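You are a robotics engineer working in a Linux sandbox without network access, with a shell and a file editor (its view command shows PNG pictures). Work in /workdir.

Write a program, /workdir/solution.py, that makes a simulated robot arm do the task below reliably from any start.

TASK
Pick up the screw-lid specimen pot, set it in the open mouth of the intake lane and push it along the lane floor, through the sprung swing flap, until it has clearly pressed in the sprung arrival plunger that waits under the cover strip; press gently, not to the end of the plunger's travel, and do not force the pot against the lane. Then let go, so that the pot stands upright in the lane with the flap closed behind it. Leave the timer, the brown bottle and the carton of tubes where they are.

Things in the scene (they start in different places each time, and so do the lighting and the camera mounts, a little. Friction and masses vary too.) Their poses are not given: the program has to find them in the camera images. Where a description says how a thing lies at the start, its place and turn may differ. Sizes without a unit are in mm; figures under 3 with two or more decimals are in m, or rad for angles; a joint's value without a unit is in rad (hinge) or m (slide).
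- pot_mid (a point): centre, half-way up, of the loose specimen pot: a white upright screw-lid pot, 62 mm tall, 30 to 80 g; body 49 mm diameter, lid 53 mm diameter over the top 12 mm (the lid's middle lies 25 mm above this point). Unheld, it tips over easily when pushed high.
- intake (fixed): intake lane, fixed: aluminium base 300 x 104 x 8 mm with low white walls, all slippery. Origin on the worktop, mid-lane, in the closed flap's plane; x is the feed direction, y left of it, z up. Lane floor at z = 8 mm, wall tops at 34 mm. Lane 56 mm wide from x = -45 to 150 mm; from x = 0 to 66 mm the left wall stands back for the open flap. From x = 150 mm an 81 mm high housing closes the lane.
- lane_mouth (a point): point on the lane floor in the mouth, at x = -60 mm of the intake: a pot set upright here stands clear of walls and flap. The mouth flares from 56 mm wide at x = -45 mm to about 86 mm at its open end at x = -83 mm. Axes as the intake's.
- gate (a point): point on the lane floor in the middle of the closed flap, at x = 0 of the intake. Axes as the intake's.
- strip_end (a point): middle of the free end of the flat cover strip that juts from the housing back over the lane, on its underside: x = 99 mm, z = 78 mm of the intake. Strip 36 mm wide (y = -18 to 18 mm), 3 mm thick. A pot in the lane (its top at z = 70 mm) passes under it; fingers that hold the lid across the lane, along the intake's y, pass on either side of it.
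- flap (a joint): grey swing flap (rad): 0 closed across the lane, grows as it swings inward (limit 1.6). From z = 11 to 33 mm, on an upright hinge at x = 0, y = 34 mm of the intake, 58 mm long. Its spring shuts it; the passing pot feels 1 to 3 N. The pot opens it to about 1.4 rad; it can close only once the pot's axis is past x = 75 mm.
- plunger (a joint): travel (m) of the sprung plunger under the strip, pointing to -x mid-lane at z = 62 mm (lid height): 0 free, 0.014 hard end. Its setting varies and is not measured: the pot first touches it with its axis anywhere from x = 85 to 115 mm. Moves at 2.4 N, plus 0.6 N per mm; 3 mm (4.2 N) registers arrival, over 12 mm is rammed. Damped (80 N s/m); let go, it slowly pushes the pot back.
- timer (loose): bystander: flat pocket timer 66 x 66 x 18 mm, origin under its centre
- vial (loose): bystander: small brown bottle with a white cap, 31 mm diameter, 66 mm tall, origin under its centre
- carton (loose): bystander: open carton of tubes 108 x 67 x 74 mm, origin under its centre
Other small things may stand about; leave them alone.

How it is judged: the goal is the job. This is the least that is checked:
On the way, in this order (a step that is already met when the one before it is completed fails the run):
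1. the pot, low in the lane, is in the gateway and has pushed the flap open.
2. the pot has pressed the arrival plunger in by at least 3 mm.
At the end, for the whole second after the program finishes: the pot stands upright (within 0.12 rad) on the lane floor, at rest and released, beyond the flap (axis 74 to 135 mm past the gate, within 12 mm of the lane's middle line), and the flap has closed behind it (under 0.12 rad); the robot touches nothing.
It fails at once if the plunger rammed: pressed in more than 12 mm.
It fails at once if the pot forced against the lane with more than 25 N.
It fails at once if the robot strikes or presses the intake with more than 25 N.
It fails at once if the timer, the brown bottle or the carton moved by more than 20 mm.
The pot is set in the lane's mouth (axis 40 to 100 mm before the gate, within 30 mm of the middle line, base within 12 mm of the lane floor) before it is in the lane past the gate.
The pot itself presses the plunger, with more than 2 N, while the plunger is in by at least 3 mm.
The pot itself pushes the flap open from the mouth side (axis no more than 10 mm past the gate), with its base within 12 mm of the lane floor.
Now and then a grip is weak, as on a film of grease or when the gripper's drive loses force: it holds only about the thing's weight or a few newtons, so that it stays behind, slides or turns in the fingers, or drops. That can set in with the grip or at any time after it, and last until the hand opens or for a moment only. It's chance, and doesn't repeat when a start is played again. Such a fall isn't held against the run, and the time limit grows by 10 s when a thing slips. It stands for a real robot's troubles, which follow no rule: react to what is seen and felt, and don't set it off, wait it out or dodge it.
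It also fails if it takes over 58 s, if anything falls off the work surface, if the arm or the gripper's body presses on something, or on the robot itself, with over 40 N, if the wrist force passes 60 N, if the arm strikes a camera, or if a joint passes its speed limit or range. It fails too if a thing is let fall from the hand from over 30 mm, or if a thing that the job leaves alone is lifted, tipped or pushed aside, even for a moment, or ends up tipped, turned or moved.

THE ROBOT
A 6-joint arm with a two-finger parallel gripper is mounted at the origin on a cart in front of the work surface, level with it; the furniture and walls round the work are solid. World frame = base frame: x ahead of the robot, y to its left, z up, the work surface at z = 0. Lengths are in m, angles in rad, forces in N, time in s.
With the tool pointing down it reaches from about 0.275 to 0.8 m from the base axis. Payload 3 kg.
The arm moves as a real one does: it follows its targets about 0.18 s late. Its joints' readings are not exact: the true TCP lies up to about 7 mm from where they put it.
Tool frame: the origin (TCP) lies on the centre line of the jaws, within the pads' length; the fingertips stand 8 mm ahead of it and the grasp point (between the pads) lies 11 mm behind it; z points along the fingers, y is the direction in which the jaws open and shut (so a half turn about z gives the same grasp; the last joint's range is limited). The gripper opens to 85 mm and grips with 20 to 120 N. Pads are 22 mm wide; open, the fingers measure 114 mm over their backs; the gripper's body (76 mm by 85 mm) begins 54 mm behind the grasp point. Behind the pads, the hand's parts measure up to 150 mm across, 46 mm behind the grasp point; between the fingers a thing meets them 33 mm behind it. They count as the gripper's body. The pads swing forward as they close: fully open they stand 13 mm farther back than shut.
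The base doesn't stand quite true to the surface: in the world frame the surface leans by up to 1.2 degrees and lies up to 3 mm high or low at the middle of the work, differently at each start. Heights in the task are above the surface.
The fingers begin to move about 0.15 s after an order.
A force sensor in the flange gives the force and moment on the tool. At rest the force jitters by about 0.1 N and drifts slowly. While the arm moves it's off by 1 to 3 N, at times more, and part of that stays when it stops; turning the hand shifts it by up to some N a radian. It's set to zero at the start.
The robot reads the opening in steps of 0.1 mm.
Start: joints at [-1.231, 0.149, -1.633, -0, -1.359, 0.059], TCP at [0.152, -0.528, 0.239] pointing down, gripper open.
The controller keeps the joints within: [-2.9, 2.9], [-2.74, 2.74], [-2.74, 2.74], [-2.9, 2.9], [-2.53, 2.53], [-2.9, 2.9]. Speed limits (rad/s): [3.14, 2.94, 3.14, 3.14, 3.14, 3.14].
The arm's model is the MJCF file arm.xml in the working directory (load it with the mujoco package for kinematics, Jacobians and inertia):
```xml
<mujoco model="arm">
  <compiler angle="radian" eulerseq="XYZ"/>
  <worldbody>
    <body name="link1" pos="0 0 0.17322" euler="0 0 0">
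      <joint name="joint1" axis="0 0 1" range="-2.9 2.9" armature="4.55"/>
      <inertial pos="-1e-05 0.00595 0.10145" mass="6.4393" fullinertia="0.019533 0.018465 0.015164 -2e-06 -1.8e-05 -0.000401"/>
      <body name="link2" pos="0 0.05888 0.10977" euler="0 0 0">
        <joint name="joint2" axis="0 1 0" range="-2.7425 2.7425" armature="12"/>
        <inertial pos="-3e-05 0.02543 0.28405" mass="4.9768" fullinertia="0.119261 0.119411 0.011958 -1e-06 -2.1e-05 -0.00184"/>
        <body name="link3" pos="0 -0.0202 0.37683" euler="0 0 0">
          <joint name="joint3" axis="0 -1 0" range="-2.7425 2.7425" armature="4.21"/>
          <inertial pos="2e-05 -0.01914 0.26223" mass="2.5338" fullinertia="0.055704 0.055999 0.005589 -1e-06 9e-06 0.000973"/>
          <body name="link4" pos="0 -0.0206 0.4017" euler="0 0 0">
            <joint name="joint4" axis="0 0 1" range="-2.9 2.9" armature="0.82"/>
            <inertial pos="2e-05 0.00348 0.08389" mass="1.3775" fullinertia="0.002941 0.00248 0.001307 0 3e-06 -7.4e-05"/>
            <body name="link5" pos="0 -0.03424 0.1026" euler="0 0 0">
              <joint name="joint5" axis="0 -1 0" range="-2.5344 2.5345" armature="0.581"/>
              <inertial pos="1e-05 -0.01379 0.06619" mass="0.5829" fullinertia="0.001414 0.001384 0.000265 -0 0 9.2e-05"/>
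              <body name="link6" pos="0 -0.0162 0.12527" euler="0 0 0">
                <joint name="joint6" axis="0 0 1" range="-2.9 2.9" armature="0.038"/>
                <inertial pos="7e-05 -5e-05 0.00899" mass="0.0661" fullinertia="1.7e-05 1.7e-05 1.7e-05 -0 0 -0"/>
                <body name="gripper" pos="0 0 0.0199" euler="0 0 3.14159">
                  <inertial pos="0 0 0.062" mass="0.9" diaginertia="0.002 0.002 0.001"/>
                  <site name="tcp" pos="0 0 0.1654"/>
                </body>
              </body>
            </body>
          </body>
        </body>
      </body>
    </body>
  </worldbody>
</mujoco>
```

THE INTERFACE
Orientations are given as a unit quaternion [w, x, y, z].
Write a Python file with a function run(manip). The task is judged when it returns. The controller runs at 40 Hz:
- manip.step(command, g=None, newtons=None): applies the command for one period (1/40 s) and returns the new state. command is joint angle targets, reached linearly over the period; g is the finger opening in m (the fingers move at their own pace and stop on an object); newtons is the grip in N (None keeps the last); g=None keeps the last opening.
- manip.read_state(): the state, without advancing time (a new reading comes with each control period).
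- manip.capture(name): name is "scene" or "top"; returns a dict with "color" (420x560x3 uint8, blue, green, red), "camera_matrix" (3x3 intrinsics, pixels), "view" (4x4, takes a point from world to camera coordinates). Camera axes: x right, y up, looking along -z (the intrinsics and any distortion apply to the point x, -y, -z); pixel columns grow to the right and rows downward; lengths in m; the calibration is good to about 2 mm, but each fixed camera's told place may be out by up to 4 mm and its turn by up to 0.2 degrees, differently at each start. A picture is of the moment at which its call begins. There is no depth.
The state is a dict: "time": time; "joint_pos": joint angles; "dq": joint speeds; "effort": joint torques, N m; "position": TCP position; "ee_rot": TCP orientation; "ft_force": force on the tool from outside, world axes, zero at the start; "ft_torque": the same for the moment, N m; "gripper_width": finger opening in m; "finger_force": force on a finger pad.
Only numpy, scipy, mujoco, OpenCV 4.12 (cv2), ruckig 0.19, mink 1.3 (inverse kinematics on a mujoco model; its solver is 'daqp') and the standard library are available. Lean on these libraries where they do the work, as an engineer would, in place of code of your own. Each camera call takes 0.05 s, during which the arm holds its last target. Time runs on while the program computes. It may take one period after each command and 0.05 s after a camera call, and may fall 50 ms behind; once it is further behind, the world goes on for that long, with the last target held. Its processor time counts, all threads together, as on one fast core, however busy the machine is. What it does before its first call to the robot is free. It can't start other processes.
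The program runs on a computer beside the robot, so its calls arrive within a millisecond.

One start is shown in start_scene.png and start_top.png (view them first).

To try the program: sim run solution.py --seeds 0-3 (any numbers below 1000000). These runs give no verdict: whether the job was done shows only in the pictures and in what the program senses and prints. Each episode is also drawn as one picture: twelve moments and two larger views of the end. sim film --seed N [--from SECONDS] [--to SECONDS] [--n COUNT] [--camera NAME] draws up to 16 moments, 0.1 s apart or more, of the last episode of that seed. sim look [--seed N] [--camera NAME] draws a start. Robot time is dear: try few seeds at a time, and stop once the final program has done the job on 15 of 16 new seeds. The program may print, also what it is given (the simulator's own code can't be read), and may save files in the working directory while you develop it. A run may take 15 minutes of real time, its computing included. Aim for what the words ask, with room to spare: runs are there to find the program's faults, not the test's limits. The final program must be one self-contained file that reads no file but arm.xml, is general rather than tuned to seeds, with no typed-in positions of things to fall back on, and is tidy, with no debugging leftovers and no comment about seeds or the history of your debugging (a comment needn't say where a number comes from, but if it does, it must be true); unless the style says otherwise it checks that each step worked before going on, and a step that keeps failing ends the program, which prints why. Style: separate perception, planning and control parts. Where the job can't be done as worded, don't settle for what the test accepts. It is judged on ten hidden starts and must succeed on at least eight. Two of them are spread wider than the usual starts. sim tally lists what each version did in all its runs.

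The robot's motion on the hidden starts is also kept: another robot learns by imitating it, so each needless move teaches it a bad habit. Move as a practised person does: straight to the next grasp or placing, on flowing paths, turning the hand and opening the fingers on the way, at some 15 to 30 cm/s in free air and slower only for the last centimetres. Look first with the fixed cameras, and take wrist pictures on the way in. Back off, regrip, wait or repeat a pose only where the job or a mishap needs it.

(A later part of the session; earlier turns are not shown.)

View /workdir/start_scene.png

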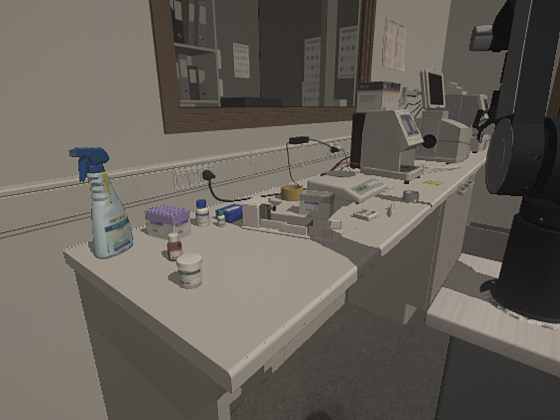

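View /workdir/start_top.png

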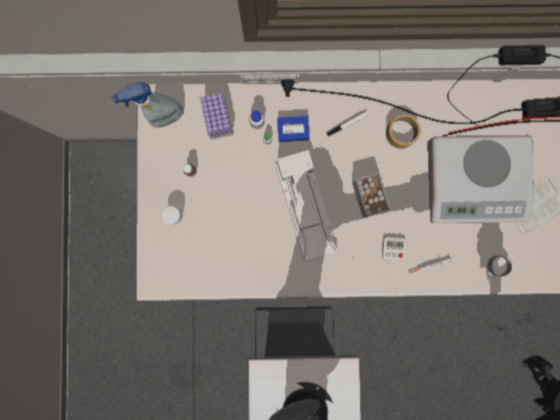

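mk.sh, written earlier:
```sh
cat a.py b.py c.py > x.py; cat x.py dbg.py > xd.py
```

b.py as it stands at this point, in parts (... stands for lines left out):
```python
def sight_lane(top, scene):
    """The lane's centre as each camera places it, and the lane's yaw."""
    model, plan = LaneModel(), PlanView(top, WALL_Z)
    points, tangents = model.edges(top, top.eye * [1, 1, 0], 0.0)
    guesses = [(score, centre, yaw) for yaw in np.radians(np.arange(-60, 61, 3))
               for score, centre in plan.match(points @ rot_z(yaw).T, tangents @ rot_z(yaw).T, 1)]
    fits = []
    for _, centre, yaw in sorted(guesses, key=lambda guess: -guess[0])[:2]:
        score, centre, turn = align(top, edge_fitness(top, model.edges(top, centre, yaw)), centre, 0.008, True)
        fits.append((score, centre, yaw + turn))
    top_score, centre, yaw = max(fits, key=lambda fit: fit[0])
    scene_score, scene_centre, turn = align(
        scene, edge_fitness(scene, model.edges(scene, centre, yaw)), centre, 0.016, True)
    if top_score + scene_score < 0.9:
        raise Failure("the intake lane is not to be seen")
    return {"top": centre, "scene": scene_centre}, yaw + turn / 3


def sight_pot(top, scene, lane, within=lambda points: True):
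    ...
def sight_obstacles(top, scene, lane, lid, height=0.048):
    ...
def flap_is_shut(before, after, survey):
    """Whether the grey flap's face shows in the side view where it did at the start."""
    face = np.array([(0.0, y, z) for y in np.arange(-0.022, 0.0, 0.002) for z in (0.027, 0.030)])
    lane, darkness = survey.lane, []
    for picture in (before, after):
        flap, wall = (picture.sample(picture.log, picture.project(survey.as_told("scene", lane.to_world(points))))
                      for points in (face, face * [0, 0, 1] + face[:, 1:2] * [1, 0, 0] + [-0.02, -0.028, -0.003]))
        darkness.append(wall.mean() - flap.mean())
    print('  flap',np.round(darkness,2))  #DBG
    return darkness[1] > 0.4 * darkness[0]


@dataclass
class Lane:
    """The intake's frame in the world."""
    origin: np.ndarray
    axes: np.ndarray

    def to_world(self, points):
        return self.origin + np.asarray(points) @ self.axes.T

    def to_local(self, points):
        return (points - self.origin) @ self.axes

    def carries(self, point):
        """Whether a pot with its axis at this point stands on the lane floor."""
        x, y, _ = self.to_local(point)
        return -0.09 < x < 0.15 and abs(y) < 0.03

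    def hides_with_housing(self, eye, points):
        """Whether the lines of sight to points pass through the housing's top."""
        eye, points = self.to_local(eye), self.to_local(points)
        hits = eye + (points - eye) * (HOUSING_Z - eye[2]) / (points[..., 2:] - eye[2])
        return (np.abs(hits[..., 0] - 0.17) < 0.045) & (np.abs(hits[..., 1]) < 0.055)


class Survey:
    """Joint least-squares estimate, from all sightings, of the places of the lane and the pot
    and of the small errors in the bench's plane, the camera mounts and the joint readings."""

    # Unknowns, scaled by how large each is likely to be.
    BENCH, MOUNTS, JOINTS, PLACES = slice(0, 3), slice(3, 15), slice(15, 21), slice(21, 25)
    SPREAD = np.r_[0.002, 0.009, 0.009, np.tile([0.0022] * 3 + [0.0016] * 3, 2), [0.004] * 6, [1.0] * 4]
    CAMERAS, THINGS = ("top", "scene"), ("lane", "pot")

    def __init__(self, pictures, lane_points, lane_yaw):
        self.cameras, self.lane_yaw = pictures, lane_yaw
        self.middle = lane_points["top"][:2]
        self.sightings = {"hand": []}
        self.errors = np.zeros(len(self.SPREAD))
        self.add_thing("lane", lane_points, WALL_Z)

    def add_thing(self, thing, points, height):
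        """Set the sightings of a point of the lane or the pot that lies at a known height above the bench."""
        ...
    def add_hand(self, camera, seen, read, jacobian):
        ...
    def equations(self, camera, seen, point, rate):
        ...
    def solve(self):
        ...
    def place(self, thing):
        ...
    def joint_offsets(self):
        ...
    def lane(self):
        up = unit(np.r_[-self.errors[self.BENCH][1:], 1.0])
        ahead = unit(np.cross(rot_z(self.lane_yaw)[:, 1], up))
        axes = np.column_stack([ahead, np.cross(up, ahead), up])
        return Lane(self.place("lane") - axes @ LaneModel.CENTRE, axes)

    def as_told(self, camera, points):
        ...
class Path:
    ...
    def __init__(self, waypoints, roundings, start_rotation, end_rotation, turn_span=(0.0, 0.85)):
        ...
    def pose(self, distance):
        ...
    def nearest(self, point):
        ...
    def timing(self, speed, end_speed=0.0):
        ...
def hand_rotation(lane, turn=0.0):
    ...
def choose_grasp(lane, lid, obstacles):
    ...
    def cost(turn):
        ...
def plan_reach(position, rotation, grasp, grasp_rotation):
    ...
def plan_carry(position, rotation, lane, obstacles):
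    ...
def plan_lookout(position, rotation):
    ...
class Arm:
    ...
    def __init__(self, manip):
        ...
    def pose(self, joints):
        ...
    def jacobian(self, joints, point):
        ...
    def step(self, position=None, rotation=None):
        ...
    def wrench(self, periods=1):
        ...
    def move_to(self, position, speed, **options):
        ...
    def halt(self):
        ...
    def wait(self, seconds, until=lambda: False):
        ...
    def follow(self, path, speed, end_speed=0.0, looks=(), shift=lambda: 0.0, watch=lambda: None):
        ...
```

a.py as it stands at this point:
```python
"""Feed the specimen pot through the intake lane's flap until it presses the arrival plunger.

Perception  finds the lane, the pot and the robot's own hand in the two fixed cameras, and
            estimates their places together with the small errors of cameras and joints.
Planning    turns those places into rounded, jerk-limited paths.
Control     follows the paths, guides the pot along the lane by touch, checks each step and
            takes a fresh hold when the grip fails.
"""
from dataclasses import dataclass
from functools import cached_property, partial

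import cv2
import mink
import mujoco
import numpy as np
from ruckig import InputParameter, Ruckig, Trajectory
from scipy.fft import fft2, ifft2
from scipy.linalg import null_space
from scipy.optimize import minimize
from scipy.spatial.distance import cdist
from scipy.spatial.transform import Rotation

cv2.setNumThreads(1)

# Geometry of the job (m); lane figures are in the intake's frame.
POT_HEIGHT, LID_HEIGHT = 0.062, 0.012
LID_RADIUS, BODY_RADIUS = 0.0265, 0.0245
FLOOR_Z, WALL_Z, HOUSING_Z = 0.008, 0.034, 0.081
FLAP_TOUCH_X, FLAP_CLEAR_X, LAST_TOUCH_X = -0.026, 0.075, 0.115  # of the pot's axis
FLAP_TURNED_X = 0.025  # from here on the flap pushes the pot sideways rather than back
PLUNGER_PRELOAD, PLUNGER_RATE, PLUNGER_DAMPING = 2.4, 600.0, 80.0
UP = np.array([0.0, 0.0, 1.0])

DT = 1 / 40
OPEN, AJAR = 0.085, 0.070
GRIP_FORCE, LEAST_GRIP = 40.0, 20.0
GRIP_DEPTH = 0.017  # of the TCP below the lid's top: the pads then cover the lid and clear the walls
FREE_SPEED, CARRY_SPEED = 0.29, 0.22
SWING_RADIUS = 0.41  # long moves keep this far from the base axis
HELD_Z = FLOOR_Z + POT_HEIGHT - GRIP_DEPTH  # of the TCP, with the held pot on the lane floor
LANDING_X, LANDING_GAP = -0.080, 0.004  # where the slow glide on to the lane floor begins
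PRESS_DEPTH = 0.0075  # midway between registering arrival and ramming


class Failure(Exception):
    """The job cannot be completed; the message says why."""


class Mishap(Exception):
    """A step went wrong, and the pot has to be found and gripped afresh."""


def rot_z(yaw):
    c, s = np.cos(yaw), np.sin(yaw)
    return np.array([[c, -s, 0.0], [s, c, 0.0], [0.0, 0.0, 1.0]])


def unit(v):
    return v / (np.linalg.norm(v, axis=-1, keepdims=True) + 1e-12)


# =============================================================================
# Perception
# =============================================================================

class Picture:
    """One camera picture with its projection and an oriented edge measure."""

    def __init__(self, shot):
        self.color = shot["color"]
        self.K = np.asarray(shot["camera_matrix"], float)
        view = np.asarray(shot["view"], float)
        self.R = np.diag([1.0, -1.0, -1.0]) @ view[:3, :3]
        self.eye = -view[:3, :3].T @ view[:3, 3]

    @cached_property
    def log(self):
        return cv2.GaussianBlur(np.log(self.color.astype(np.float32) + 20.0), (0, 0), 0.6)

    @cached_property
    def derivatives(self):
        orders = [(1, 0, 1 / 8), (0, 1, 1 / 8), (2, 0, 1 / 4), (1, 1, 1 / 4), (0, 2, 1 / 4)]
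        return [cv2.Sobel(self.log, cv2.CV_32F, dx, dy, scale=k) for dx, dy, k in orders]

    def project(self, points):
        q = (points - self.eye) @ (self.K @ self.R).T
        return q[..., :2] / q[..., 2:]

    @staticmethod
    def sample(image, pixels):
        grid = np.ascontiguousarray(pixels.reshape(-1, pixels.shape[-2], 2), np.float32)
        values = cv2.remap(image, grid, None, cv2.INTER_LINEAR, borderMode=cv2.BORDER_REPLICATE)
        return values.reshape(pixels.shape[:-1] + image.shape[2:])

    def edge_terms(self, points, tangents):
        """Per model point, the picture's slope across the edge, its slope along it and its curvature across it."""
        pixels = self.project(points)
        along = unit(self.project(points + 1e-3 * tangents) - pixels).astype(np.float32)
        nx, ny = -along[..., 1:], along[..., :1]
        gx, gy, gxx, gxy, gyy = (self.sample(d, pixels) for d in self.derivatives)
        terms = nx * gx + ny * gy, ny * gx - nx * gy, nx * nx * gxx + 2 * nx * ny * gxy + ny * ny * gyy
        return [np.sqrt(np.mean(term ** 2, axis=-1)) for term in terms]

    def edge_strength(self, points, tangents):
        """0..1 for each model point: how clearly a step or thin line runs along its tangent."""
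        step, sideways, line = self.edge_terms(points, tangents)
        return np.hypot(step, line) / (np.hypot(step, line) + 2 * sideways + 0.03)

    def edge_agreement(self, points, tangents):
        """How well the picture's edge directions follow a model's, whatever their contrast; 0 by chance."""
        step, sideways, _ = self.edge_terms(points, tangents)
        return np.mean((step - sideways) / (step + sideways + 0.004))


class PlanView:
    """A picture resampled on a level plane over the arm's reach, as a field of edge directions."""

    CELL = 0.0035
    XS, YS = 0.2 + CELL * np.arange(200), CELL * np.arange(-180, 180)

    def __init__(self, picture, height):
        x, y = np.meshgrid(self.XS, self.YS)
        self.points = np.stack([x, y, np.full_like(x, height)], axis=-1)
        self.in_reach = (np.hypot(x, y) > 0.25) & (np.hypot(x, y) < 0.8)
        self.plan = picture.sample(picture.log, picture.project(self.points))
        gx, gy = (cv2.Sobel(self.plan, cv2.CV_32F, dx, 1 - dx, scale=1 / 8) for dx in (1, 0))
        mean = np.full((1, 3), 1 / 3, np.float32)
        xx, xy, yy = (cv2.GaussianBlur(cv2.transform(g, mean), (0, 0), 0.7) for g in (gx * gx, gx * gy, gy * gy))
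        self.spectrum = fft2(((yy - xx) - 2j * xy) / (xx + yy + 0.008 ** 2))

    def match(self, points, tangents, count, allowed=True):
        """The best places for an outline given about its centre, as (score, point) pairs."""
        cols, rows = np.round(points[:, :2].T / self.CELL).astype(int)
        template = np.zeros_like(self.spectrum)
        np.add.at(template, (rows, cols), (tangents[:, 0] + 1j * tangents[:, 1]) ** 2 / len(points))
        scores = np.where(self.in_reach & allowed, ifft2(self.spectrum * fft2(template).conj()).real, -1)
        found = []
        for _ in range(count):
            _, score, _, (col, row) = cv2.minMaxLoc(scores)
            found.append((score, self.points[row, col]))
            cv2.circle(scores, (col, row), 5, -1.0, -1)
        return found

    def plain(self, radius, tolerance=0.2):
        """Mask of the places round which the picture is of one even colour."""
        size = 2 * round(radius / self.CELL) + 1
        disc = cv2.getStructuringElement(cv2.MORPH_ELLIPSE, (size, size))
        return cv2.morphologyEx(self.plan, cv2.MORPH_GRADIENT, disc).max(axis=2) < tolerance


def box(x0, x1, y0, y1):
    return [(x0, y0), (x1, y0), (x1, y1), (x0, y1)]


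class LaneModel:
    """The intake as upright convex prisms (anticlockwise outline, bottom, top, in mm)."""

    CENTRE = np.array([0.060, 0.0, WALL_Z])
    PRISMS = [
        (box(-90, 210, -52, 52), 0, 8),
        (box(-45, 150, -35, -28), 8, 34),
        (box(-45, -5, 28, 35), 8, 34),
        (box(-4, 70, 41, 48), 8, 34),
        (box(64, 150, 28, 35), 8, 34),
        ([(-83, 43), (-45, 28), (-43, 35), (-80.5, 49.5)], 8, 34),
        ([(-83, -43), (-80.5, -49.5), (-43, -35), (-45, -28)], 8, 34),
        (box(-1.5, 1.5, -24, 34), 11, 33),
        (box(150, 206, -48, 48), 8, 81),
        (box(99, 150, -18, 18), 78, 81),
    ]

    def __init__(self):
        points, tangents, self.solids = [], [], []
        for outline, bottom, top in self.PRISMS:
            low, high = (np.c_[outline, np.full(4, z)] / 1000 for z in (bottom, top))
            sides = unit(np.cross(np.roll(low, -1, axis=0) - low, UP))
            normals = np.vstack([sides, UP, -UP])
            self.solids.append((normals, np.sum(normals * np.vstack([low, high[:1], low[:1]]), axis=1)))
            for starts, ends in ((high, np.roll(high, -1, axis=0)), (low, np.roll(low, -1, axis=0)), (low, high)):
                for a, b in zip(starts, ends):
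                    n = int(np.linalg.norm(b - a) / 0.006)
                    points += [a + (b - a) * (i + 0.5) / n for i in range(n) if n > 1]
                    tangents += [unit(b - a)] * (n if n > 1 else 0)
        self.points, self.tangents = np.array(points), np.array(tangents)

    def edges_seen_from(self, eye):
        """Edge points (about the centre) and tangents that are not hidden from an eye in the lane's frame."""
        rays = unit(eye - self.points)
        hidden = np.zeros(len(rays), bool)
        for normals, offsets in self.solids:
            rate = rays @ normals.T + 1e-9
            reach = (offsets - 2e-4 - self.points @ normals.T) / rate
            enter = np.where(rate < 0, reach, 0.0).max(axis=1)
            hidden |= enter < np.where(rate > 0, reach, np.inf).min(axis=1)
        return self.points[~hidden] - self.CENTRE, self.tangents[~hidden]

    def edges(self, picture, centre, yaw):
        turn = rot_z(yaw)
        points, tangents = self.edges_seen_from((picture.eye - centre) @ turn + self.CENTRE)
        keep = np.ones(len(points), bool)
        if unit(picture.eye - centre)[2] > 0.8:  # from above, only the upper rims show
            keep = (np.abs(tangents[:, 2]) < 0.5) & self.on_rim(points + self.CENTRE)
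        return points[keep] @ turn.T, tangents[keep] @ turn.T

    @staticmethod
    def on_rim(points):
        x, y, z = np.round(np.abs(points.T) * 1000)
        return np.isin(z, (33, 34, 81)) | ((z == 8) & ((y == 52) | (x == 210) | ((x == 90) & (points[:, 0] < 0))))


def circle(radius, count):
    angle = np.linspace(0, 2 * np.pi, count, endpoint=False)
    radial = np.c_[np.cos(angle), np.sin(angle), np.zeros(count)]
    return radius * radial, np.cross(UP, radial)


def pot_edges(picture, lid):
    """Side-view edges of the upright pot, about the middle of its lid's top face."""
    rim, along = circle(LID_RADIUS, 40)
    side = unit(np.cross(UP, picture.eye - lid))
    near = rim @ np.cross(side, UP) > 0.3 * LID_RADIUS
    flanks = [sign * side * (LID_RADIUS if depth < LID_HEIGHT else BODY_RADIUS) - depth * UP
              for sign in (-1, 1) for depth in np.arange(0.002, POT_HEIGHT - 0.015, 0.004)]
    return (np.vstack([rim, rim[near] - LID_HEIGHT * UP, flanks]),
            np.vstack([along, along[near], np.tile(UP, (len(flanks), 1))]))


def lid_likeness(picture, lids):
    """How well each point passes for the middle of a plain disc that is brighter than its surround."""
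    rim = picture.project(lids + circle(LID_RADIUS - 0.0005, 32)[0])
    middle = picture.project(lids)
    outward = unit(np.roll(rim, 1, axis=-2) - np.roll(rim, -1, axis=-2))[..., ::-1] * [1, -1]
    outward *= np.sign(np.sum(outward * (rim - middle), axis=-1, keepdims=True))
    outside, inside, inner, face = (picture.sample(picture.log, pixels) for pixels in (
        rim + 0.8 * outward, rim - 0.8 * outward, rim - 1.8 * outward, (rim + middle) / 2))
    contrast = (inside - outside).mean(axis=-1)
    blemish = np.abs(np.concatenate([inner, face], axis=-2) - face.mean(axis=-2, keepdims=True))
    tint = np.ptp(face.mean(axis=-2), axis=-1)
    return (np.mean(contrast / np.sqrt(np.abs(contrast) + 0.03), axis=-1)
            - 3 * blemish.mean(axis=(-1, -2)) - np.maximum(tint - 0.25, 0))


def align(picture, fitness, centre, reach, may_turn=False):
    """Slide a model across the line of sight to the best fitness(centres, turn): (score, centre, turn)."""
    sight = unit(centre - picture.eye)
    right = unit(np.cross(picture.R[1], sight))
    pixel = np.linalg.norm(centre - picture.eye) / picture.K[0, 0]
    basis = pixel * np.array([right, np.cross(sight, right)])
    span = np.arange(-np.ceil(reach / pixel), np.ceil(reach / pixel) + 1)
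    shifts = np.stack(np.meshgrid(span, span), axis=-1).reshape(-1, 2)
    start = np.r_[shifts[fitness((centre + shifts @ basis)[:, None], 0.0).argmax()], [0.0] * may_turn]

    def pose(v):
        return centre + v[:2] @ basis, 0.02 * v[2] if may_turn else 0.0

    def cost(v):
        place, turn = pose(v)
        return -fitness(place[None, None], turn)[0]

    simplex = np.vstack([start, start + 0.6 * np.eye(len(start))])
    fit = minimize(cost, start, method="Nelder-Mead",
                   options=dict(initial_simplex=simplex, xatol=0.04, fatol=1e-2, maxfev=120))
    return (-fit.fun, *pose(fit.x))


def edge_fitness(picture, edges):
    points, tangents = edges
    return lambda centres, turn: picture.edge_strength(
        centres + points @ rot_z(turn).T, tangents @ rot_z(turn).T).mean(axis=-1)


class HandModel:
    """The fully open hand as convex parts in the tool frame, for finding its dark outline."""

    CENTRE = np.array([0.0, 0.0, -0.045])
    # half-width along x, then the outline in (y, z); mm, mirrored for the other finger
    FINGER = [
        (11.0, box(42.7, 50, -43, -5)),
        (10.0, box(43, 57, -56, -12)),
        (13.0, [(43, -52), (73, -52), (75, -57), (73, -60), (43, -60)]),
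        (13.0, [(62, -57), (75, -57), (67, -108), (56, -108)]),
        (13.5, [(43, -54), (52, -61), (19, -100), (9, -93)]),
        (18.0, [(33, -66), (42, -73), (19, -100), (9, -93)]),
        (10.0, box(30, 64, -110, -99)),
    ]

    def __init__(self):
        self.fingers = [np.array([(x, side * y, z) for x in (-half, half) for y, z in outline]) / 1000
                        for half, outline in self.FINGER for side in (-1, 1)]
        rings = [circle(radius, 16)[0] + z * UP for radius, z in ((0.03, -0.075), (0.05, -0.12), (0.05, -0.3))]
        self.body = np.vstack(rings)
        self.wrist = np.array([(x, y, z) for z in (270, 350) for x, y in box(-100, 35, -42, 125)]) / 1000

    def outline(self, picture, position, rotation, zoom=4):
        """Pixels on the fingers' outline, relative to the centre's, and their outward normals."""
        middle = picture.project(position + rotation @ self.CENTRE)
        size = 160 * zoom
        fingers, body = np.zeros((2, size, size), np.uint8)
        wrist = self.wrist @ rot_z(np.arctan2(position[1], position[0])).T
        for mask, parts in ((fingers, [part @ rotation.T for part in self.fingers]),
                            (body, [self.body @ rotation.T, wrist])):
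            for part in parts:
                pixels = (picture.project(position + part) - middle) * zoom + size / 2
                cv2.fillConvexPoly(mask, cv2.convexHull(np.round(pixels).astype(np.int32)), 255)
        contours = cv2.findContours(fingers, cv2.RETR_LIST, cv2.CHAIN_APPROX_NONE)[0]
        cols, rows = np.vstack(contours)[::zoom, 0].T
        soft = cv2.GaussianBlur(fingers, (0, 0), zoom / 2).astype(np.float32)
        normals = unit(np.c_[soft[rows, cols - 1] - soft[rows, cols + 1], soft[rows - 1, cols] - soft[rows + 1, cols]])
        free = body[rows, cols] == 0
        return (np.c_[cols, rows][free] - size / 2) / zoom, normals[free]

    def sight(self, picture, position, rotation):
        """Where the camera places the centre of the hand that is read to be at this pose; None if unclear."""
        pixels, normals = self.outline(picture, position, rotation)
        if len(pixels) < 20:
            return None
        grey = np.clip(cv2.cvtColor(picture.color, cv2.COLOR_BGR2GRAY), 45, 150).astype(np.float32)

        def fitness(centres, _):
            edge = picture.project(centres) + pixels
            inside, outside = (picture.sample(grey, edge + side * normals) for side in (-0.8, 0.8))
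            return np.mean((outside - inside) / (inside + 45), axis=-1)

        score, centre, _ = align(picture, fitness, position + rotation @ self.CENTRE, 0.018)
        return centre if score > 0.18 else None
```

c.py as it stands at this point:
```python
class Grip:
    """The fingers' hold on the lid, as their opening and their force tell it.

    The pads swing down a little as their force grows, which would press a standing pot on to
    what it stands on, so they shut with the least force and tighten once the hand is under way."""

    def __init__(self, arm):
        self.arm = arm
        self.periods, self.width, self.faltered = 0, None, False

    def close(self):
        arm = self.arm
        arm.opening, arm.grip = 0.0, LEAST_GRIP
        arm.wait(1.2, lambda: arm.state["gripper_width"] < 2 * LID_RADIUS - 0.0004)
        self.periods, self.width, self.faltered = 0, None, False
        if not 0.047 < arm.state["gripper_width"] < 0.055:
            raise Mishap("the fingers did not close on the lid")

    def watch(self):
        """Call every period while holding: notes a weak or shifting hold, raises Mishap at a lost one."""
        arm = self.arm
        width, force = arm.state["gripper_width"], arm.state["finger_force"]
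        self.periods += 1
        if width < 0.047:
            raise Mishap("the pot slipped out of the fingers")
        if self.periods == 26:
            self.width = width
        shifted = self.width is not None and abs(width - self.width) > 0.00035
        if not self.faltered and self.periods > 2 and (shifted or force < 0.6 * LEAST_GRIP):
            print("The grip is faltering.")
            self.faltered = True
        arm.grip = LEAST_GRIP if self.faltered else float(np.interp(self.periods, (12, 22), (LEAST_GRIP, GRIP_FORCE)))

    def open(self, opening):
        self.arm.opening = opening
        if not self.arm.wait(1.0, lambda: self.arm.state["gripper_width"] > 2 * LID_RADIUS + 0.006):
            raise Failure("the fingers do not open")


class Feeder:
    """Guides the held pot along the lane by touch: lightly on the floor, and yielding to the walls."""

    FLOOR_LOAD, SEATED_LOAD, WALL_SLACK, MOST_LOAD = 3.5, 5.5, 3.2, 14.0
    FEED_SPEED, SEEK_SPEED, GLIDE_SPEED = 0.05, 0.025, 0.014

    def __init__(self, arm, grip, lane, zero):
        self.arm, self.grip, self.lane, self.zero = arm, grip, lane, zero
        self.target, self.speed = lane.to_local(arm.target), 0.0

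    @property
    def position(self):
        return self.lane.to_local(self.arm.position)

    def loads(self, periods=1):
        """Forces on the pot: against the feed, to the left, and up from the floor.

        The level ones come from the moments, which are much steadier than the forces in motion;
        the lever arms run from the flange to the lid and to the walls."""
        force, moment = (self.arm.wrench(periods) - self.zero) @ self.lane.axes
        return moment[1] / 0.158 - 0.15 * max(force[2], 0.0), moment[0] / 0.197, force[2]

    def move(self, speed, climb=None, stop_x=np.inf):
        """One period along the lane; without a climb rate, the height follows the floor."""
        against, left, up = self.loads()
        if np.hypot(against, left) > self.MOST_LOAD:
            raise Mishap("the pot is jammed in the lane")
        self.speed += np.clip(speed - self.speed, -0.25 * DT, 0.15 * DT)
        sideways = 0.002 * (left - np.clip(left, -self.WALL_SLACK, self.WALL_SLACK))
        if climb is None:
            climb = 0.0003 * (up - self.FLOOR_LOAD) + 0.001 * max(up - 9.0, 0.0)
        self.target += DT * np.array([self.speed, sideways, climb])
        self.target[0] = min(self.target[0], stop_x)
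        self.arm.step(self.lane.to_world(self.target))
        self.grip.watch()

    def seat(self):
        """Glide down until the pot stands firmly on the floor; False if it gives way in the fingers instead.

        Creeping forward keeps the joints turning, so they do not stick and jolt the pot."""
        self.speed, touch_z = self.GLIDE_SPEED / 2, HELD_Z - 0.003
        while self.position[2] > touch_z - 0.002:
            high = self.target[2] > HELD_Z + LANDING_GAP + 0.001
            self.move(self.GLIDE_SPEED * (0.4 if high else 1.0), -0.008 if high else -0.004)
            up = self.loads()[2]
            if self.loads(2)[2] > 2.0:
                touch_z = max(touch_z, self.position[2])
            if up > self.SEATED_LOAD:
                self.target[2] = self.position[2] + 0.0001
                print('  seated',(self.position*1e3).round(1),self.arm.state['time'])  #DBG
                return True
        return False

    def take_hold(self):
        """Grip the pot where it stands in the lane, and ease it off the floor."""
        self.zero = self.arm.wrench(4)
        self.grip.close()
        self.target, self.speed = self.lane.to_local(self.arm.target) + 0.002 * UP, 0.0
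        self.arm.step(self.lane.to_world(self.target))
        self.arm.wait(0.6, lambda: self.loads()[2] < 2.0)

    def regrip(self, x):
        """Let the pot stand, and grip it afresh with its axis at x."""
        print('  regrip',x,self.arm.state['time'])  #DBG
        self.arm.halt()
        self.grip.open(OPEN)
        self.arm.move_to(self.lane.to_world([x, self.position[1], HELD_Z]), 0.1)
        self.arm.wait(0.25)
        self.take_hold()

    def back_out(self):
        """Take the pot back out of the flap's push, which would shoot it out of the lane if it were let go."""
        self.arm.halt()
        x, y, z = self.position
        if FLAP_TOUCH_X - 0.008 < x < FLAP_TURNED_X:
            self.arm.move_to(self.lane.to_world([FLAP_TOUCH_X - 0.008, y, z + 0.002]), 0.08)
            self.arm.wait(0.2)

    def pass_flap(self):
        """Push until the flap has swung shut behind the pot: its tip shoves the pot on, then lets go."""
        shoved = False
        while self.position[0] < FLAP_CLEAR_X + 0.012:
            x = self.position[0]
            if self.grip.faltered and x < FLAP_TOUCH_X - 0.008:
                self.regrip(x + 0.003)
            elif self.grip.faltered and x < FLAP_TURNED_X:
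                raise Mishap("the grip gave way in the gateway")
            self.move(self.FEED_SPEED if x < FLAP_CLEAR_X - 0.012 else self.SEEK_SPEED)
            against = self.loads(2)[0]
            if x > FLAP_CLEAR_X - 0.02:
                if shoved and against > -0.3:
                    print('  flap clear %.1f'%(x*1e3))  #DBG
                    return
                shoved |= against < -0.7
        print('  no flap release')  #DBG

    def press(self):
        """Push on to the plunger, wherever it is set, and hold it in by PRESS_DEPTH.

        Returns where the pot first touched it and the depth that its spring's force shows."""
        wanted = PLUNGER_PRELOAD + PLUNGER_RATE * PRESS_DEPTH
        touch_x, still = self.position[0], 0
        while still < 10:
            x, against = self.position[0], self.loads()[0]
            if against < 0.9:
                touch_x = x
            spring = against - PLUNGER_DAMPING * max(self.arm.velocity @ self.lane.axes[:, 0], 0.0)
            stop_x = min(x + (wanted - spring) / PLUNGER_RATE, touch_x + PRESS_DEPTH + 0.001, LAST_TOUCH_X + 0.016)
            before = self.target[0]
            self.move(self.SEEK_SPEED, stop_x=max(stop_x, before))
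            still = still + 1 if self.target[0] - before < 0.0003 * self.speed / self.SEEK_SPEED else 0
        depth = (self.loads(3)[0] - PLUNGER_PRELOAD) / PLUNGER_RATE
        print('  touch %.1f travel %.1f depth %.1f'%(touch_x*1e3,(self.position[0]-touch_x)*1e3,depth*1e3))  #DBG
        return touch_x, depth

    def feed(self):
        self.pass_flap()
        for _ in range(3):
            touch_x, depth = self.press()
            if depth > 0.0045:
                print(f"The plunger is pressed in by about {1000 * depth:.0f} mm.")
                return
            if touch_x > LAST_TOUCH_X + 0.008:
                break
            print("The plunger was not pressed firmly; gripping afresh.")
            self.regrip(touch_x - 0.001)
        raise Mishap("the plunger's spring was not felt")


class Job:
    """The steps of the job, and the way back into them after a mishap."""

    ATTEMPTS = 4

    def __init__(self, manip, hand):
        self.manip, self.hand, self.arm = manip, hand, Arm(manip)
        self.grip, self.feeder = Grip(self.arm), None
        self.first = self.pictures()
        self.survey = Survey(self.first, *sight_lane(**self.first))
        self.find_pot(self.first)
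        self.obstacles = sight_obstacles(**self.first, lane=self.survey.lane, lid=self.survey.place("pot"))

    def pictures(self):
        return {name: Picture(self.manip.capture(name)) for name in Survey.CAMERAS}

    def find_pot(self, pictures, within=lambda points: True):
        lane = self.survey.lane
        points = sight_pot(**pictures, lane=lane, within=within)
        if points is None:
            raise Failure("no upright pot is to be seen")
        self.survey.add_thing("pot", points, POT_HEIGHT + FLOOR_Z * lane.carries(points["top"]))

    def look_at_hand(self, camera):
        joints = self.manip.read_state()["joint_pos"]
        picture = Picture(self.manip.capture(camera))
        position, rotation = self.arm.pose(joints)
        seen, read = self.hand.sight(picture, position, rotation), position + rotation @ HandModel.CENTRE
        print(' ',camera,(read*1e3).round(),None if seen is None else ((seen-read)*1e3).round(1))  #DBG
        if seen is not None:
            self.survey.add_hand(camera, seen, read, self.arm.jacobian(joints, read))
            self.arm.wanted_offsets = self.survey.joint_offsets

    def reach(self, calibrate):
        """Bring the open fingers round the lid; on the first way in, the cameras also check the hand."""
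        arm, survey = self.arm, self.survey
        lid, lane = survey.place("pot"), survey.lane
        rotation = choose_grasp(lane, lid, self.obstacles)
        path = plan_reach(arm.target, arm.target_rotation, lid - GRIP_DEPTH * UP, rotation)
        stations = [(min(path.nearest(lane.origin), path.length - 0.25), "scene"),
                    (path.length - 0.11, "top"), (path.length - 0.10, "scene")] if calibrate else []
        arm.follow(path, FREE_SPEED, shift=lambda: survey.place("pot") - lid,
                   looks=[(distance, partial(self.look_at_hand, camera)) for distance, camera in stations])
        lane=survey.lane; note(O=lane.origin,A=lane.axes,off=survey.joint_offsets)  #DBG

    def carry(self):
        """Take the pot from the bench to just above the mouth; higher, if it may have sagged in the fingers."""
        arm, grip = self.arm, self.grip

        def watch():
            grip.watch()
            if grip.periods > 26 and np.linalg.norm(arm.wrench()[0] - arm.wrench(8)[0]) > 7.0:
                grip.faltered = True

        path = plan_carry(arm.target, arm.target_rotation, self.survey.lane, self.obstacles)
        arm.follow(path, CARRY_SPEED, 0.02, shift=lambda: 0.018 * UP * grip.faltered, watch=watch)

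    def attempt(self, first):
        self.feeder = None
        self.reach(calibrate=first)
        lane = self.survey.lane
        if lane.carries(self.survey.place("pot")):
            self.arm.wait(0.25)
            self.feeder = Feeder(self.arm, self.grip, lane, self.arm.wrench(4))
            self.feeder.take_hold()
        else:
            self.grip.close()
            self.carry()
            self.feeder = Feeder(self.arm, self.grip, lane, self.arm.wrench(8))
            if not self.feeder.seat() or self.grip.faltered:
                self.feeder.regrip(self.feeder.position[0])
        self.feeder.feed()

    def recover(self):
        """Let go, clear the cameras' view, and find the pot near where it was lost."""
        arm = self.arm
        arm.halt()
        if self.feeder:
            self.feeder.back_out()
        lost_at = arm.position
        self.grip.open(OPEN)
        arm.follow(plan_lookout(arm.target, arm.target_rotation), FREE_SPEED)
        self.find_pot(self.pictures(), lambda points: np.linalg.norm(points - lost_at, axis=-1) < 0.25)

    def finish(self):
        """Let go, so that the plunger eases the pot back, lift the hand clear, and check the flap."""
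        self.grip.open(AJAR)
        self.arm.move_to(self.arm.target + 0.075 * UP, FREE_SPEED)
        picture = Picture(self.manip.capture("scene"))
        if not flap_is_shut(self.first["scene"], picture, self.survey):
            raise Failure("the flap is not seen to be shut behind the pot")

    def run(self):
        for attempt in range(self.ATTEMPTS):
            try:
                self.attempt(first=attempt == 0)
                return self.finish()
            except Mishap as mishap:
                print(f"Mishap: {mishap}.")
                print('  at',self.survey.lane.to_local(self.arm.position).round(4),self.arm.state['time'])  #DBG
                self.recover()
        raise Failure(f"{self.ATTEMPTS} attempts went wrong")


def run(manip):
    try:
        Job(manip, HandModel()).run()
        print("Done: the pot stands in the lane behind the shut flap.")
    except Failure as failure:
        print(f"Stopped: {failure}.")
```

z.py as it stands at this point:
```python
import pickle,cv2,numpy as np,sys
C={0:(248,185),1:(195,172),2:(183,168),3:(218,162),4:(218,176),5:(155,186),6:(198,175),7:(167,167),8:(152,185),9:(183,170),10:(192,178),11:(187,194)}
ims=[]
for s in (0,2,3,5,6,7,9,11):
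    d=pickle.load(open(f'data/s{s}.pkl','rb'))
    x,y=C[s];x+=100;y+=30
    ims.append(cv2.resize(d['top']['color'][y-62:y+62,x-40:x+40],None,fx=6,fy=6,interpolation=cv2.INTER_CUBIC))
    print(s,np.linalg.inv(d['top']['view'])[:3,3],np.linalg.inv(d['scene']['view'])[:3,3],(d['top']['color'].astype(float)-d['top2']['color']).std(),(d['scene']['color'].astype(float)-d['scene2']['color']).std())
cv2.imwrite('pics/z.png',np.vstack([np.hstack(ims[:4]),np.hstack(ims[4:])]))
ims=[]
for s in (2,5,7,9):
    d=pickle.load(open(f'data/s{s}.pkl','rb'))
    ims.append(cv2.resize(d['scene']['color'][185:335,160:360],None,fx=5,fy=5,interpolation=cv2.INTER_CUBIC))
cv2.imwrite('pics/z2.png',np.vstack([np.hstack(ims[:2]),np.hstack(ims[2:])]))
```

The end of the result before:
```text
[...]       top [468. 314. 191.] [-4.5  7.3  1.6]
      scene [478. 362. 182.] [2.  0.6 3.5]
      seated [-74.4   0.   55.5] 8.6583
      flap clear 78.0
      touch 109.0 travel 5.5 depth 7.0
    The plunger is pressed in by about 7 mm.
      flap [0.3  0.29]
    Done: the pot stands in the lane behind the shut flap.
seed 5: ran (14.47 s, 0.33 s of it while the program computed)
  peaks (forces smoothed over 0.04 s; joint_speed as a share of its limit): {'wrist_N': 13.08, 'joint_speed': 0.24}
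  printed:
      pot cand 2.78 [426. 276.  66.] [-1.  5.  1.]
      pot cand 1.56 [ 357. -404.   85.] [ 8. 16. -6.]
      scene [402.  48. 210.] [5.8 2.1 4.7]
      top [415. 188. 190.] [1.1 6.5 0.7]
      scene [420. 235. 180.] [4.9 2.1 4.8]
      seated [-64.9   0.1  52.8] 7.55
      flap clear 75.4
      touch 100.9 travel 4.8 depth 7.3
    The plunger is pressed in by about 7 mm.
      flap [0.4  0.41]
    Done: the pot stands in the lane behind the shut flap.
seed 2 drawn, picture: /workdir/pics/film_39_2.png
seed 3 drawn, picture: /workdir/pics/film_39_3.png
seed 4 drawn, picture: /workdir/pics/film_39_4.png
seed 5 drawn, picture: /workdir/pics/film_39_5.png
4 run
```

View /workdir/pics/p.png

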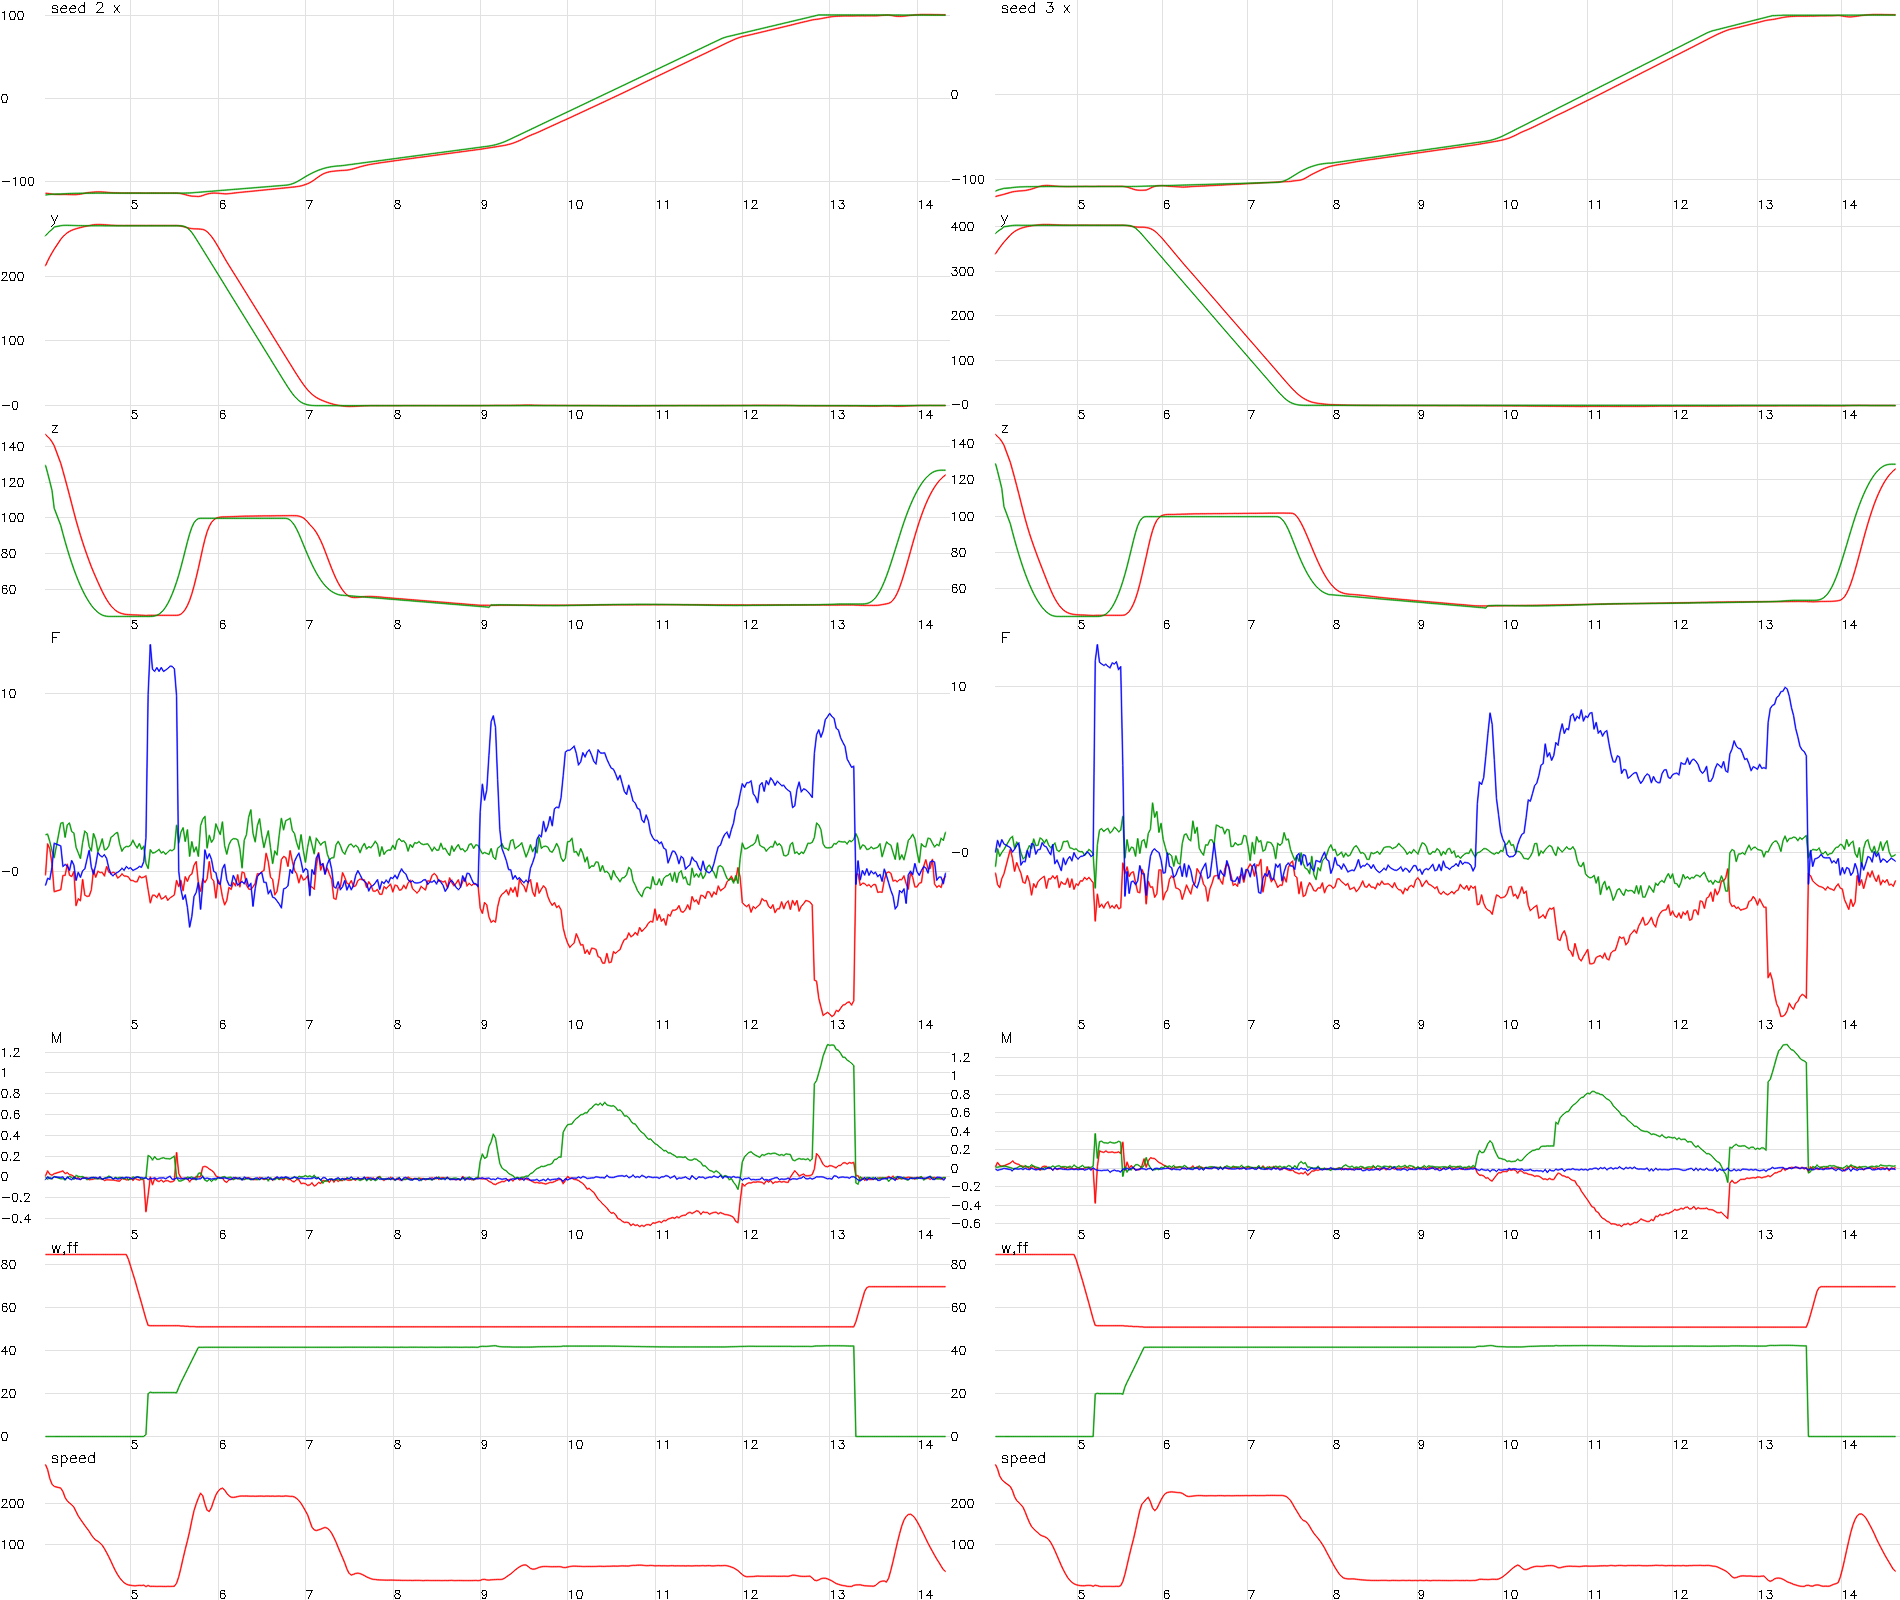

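```bash
cd /workdir; python - <<'E'
b=open('b.py').read()
b=b.replace('''    """The lane's centre as each camera places it, and the lane's yaw."""''','''    """The two ends of the lane, each as each camera places it."""''')
b=b.replace('''    return {"top": centre, "scene": scene_centre}, yaw + turn / 3
''','''    return {end: {"top": centre + rot_z(yaw) @ (point - model.CENTRE),
                  "scene": scene_centre + rot_z(yaw + turn) @ (point - model.CENTRE)}
            for end, point in model.ENDS.items()}
''')
b=b.replace("slice(21, 25)","slice(21, 27)").replace("[1.0] * 4","[1.0] * 6").replace('("lane", "pot")','("mouth", "housing", "pot")')
b=b.replace('''    def __init__(self, pictures, lane_points, lane_yaw):
        self.cameras, self.lane_yaw = pictures, lane_yaw
        self.middle = lane_points["top"][:2]
''','''    def __init__(self, pictures, lane_ends):
        self.cameras = pictures
        self.middle = lane_ends["mouth"]["top"][:2]
''').replace('''        self.add_thing("lane", lane_points, WALL_Z)
''','''        for end, points in lane_ends.items():
            self.add_thing(end, points, WALL_Z)
''')
b=b.replace('''        ahead = unit(np.cross(rot_z(self.lane_yaw)[:, 1], up))
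        axes = np.column_stack([ahead, np.cross(up, ahead), up])
        return Lane(self.place("lane") - axes @ LaneModel.CENTRE, axes)''','''        left = unit(np.cross(up, self.place("housing") - self.place("mouth")))
        axes = np.column_stack([np.cross(left, up), left, up])
        return Lane(self.place("mouth") - axes @ LaneModel.ENDS["mouth"], axes)''')
open('b.py','w').write(b)
a=open('a.py').read()
a=a.replace("    CENTRE = np.array([0.060, 0.0, WALL_Z])\n","    CENTRE = np.array([0.060, 0.0, WALL_Z])\n    ENDS = {\"mouth\": np.array([-0.05, 0.0, WALL_Z]), \"housing\": np.array([0.17, 0.0, WALL_Z])}\n")
open('a.py','w').write(a)
c=open('c.py').read().replace("*sight_lane(**self.first)","sight_lane(**self.first)");open('c.py','w').write(c)
E
sh mk.sh; cat > rp.py <<'E'
import pickle,sys,io,contextlib
exec(open('x.py').read())
np.set_printoptions(precision=1,suppress=True,linewidth=200)
class M:
    def __init__(s,d): s.sh=list(d['shots'])
    def read_state(s): return s.sh[0][1]
    def capture(s,n): return s.sh.pop(0)[2]
for s in map(int,sys.argv[1:]):
    d=pickle.load(open(f'data/s{s}.pkl','rb'));m=M(d)
    with contextlib.redirect_stdout(io.StringIO()):
        J=Job(m,HandModel())
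        while m.sh and m.sh[0][1]['gripper_width']>.084: J.look_at_hand(m.sh[0][0])
    S=J.survey;lane=S.lane;r=d['rows'];n=[k for i,k in d['notes'] if 'O' in k][0];off=[k for i,k in d['notes'] if 'off' in k][0]['off']
    Q=np.array([x['joint_pos'] for x in r]);F=np.array([x['ft_force'][2] for x in r]);ff=np.array([x['finger_force'] for x in r]);ig=np.argmax(ff>10)
    o=[]
    for L,of in ((Lane(n['O'],n['A']),off),(lane,S.joint_offsets)):
        P=np.array([L.to_local(J.arm.pose(q+of)[0]) for q in Q])*1e3
        k=(ff>10)&(np.abs(P[:,1])<8)&(P[:,2]<62)&(F>1.5)&(F<7)
        c=np.polyfit(P[k,0],P[k,2],1);o.append(np.array([np.polyval(c,-65)-P[ig,2]-8,c[0]*1e3,P[ig,2],np.polyval(np.polyfit(P[k,0],P[k,1],1),-40),np.polyval(np.polyfit(P[k,0],P[k,1],1),80)]))
    print(s,'old',o[0],'new',o[1])
E
python rp.py 0 1 2 3 4 5
```

```text
0 old [-0.1 -4.5 45.8  0.2 -0.2] new [ 0.4 -4.9 45.4  1.3  1.2]
1 old [  1.5 -12.2  45.6  -1.2  -0.4] new [  1.6 -10.7  45.8  -3.5  -3.3]
2 old [-2.3  0.8 45.6  0.2  0.1] new [-1.7 -0.3 45.9  0.1  0.1]
3 old [-2.9 16.4 45.6 -1.6 -1.3] new [-2.9 20.5 45.5 -1.7 -1. ]
4 old [  1.9 -13.7  45.7  -0.   -0. ] new [  1.9 -13.   45.7  -0.   -0.1]
5 old [-0.8  5.9 45.6  0.2  0.1] new [-0.3  3.5 46.   0.2  0.3]
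```

```bash
cd /workdir; cat >> rp.py <<'E'
    e=sight_lane(**J.first);v={c:e['housing'][c]-e['mouth'][c] for c in ('top','scene')}
    print('   turn',1e3*(np.arctan2(v['scene'][1],v['scene'][0])-np.arctan2(v['top'][1],v['top'][0])),'slope old',n['A'][2,0]*1e3,'new',lane.axes[2,0]*1e3,'true',n['A'][2,0]*1e3+o[0][1],S.errors[:3]*1e3)
E
python rp.py 0 1 2 3 4 5
```

```text
0 old [-0.1 -4.5 45.8  0.2 -0.2] new [ 0.4 -4.9 45.4  1.3  1.2]
   turn 4.939667955850213 slope old -2.1126802213805527 new -2.0347730145240916 true -6.655587582632874 [-0.7  0.7  9.2]
1 old [  1.5 -12.2  45.6  -1.2  -0.4] new [  1.6 -10.7  45.8  -3.5  -3.3]
   turn -0.8774828426391656 slope old -0.0180015011513904 new -0.9283348402333591 true -12.262454454124638 [-1.6 -1.2  0.8]
2 old [-2.3  0.8 45.6  0.2  0.1] new [-1.7 -0.3 45.9  0.1  0.1]
   turn -13.530478395061552 slope old -2.503552713323745 new -1.2551640537197586 true -1.741839045446957 [-2.5  0.2  6.2]
3 old [-2.9 16.4 45.6 -1.6 -1.3] new [-2.9 20.5 45.5 -1.7 -1. ]
   turn 0.3902758056927059 slope old 2.104479289207929 new -1.8132667987754512 true 18.528708615021834 [-2.4 -1.7 -5.1]
4 old [  1.9 -13.7  45.7  -0.   -0. ] new [  1.9 -13.   45.7  -0.   -0.1]
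   turn 8.377738125857292 slope old 0.6167347253694967 new -0.05616298902114505 true -13.074997340350516 [-0.  -0.5 -1.5]
5 old [-0.8  5.9 45.6  0.2  0.1] new [-0.3  3.5 46.   0.2  0.3]
   turn 3.14333807255196 slope old -8.371143812050855 new -6.044310881698082 true -2.4383182122360125 [-1.1 -4.6 11.8]
```

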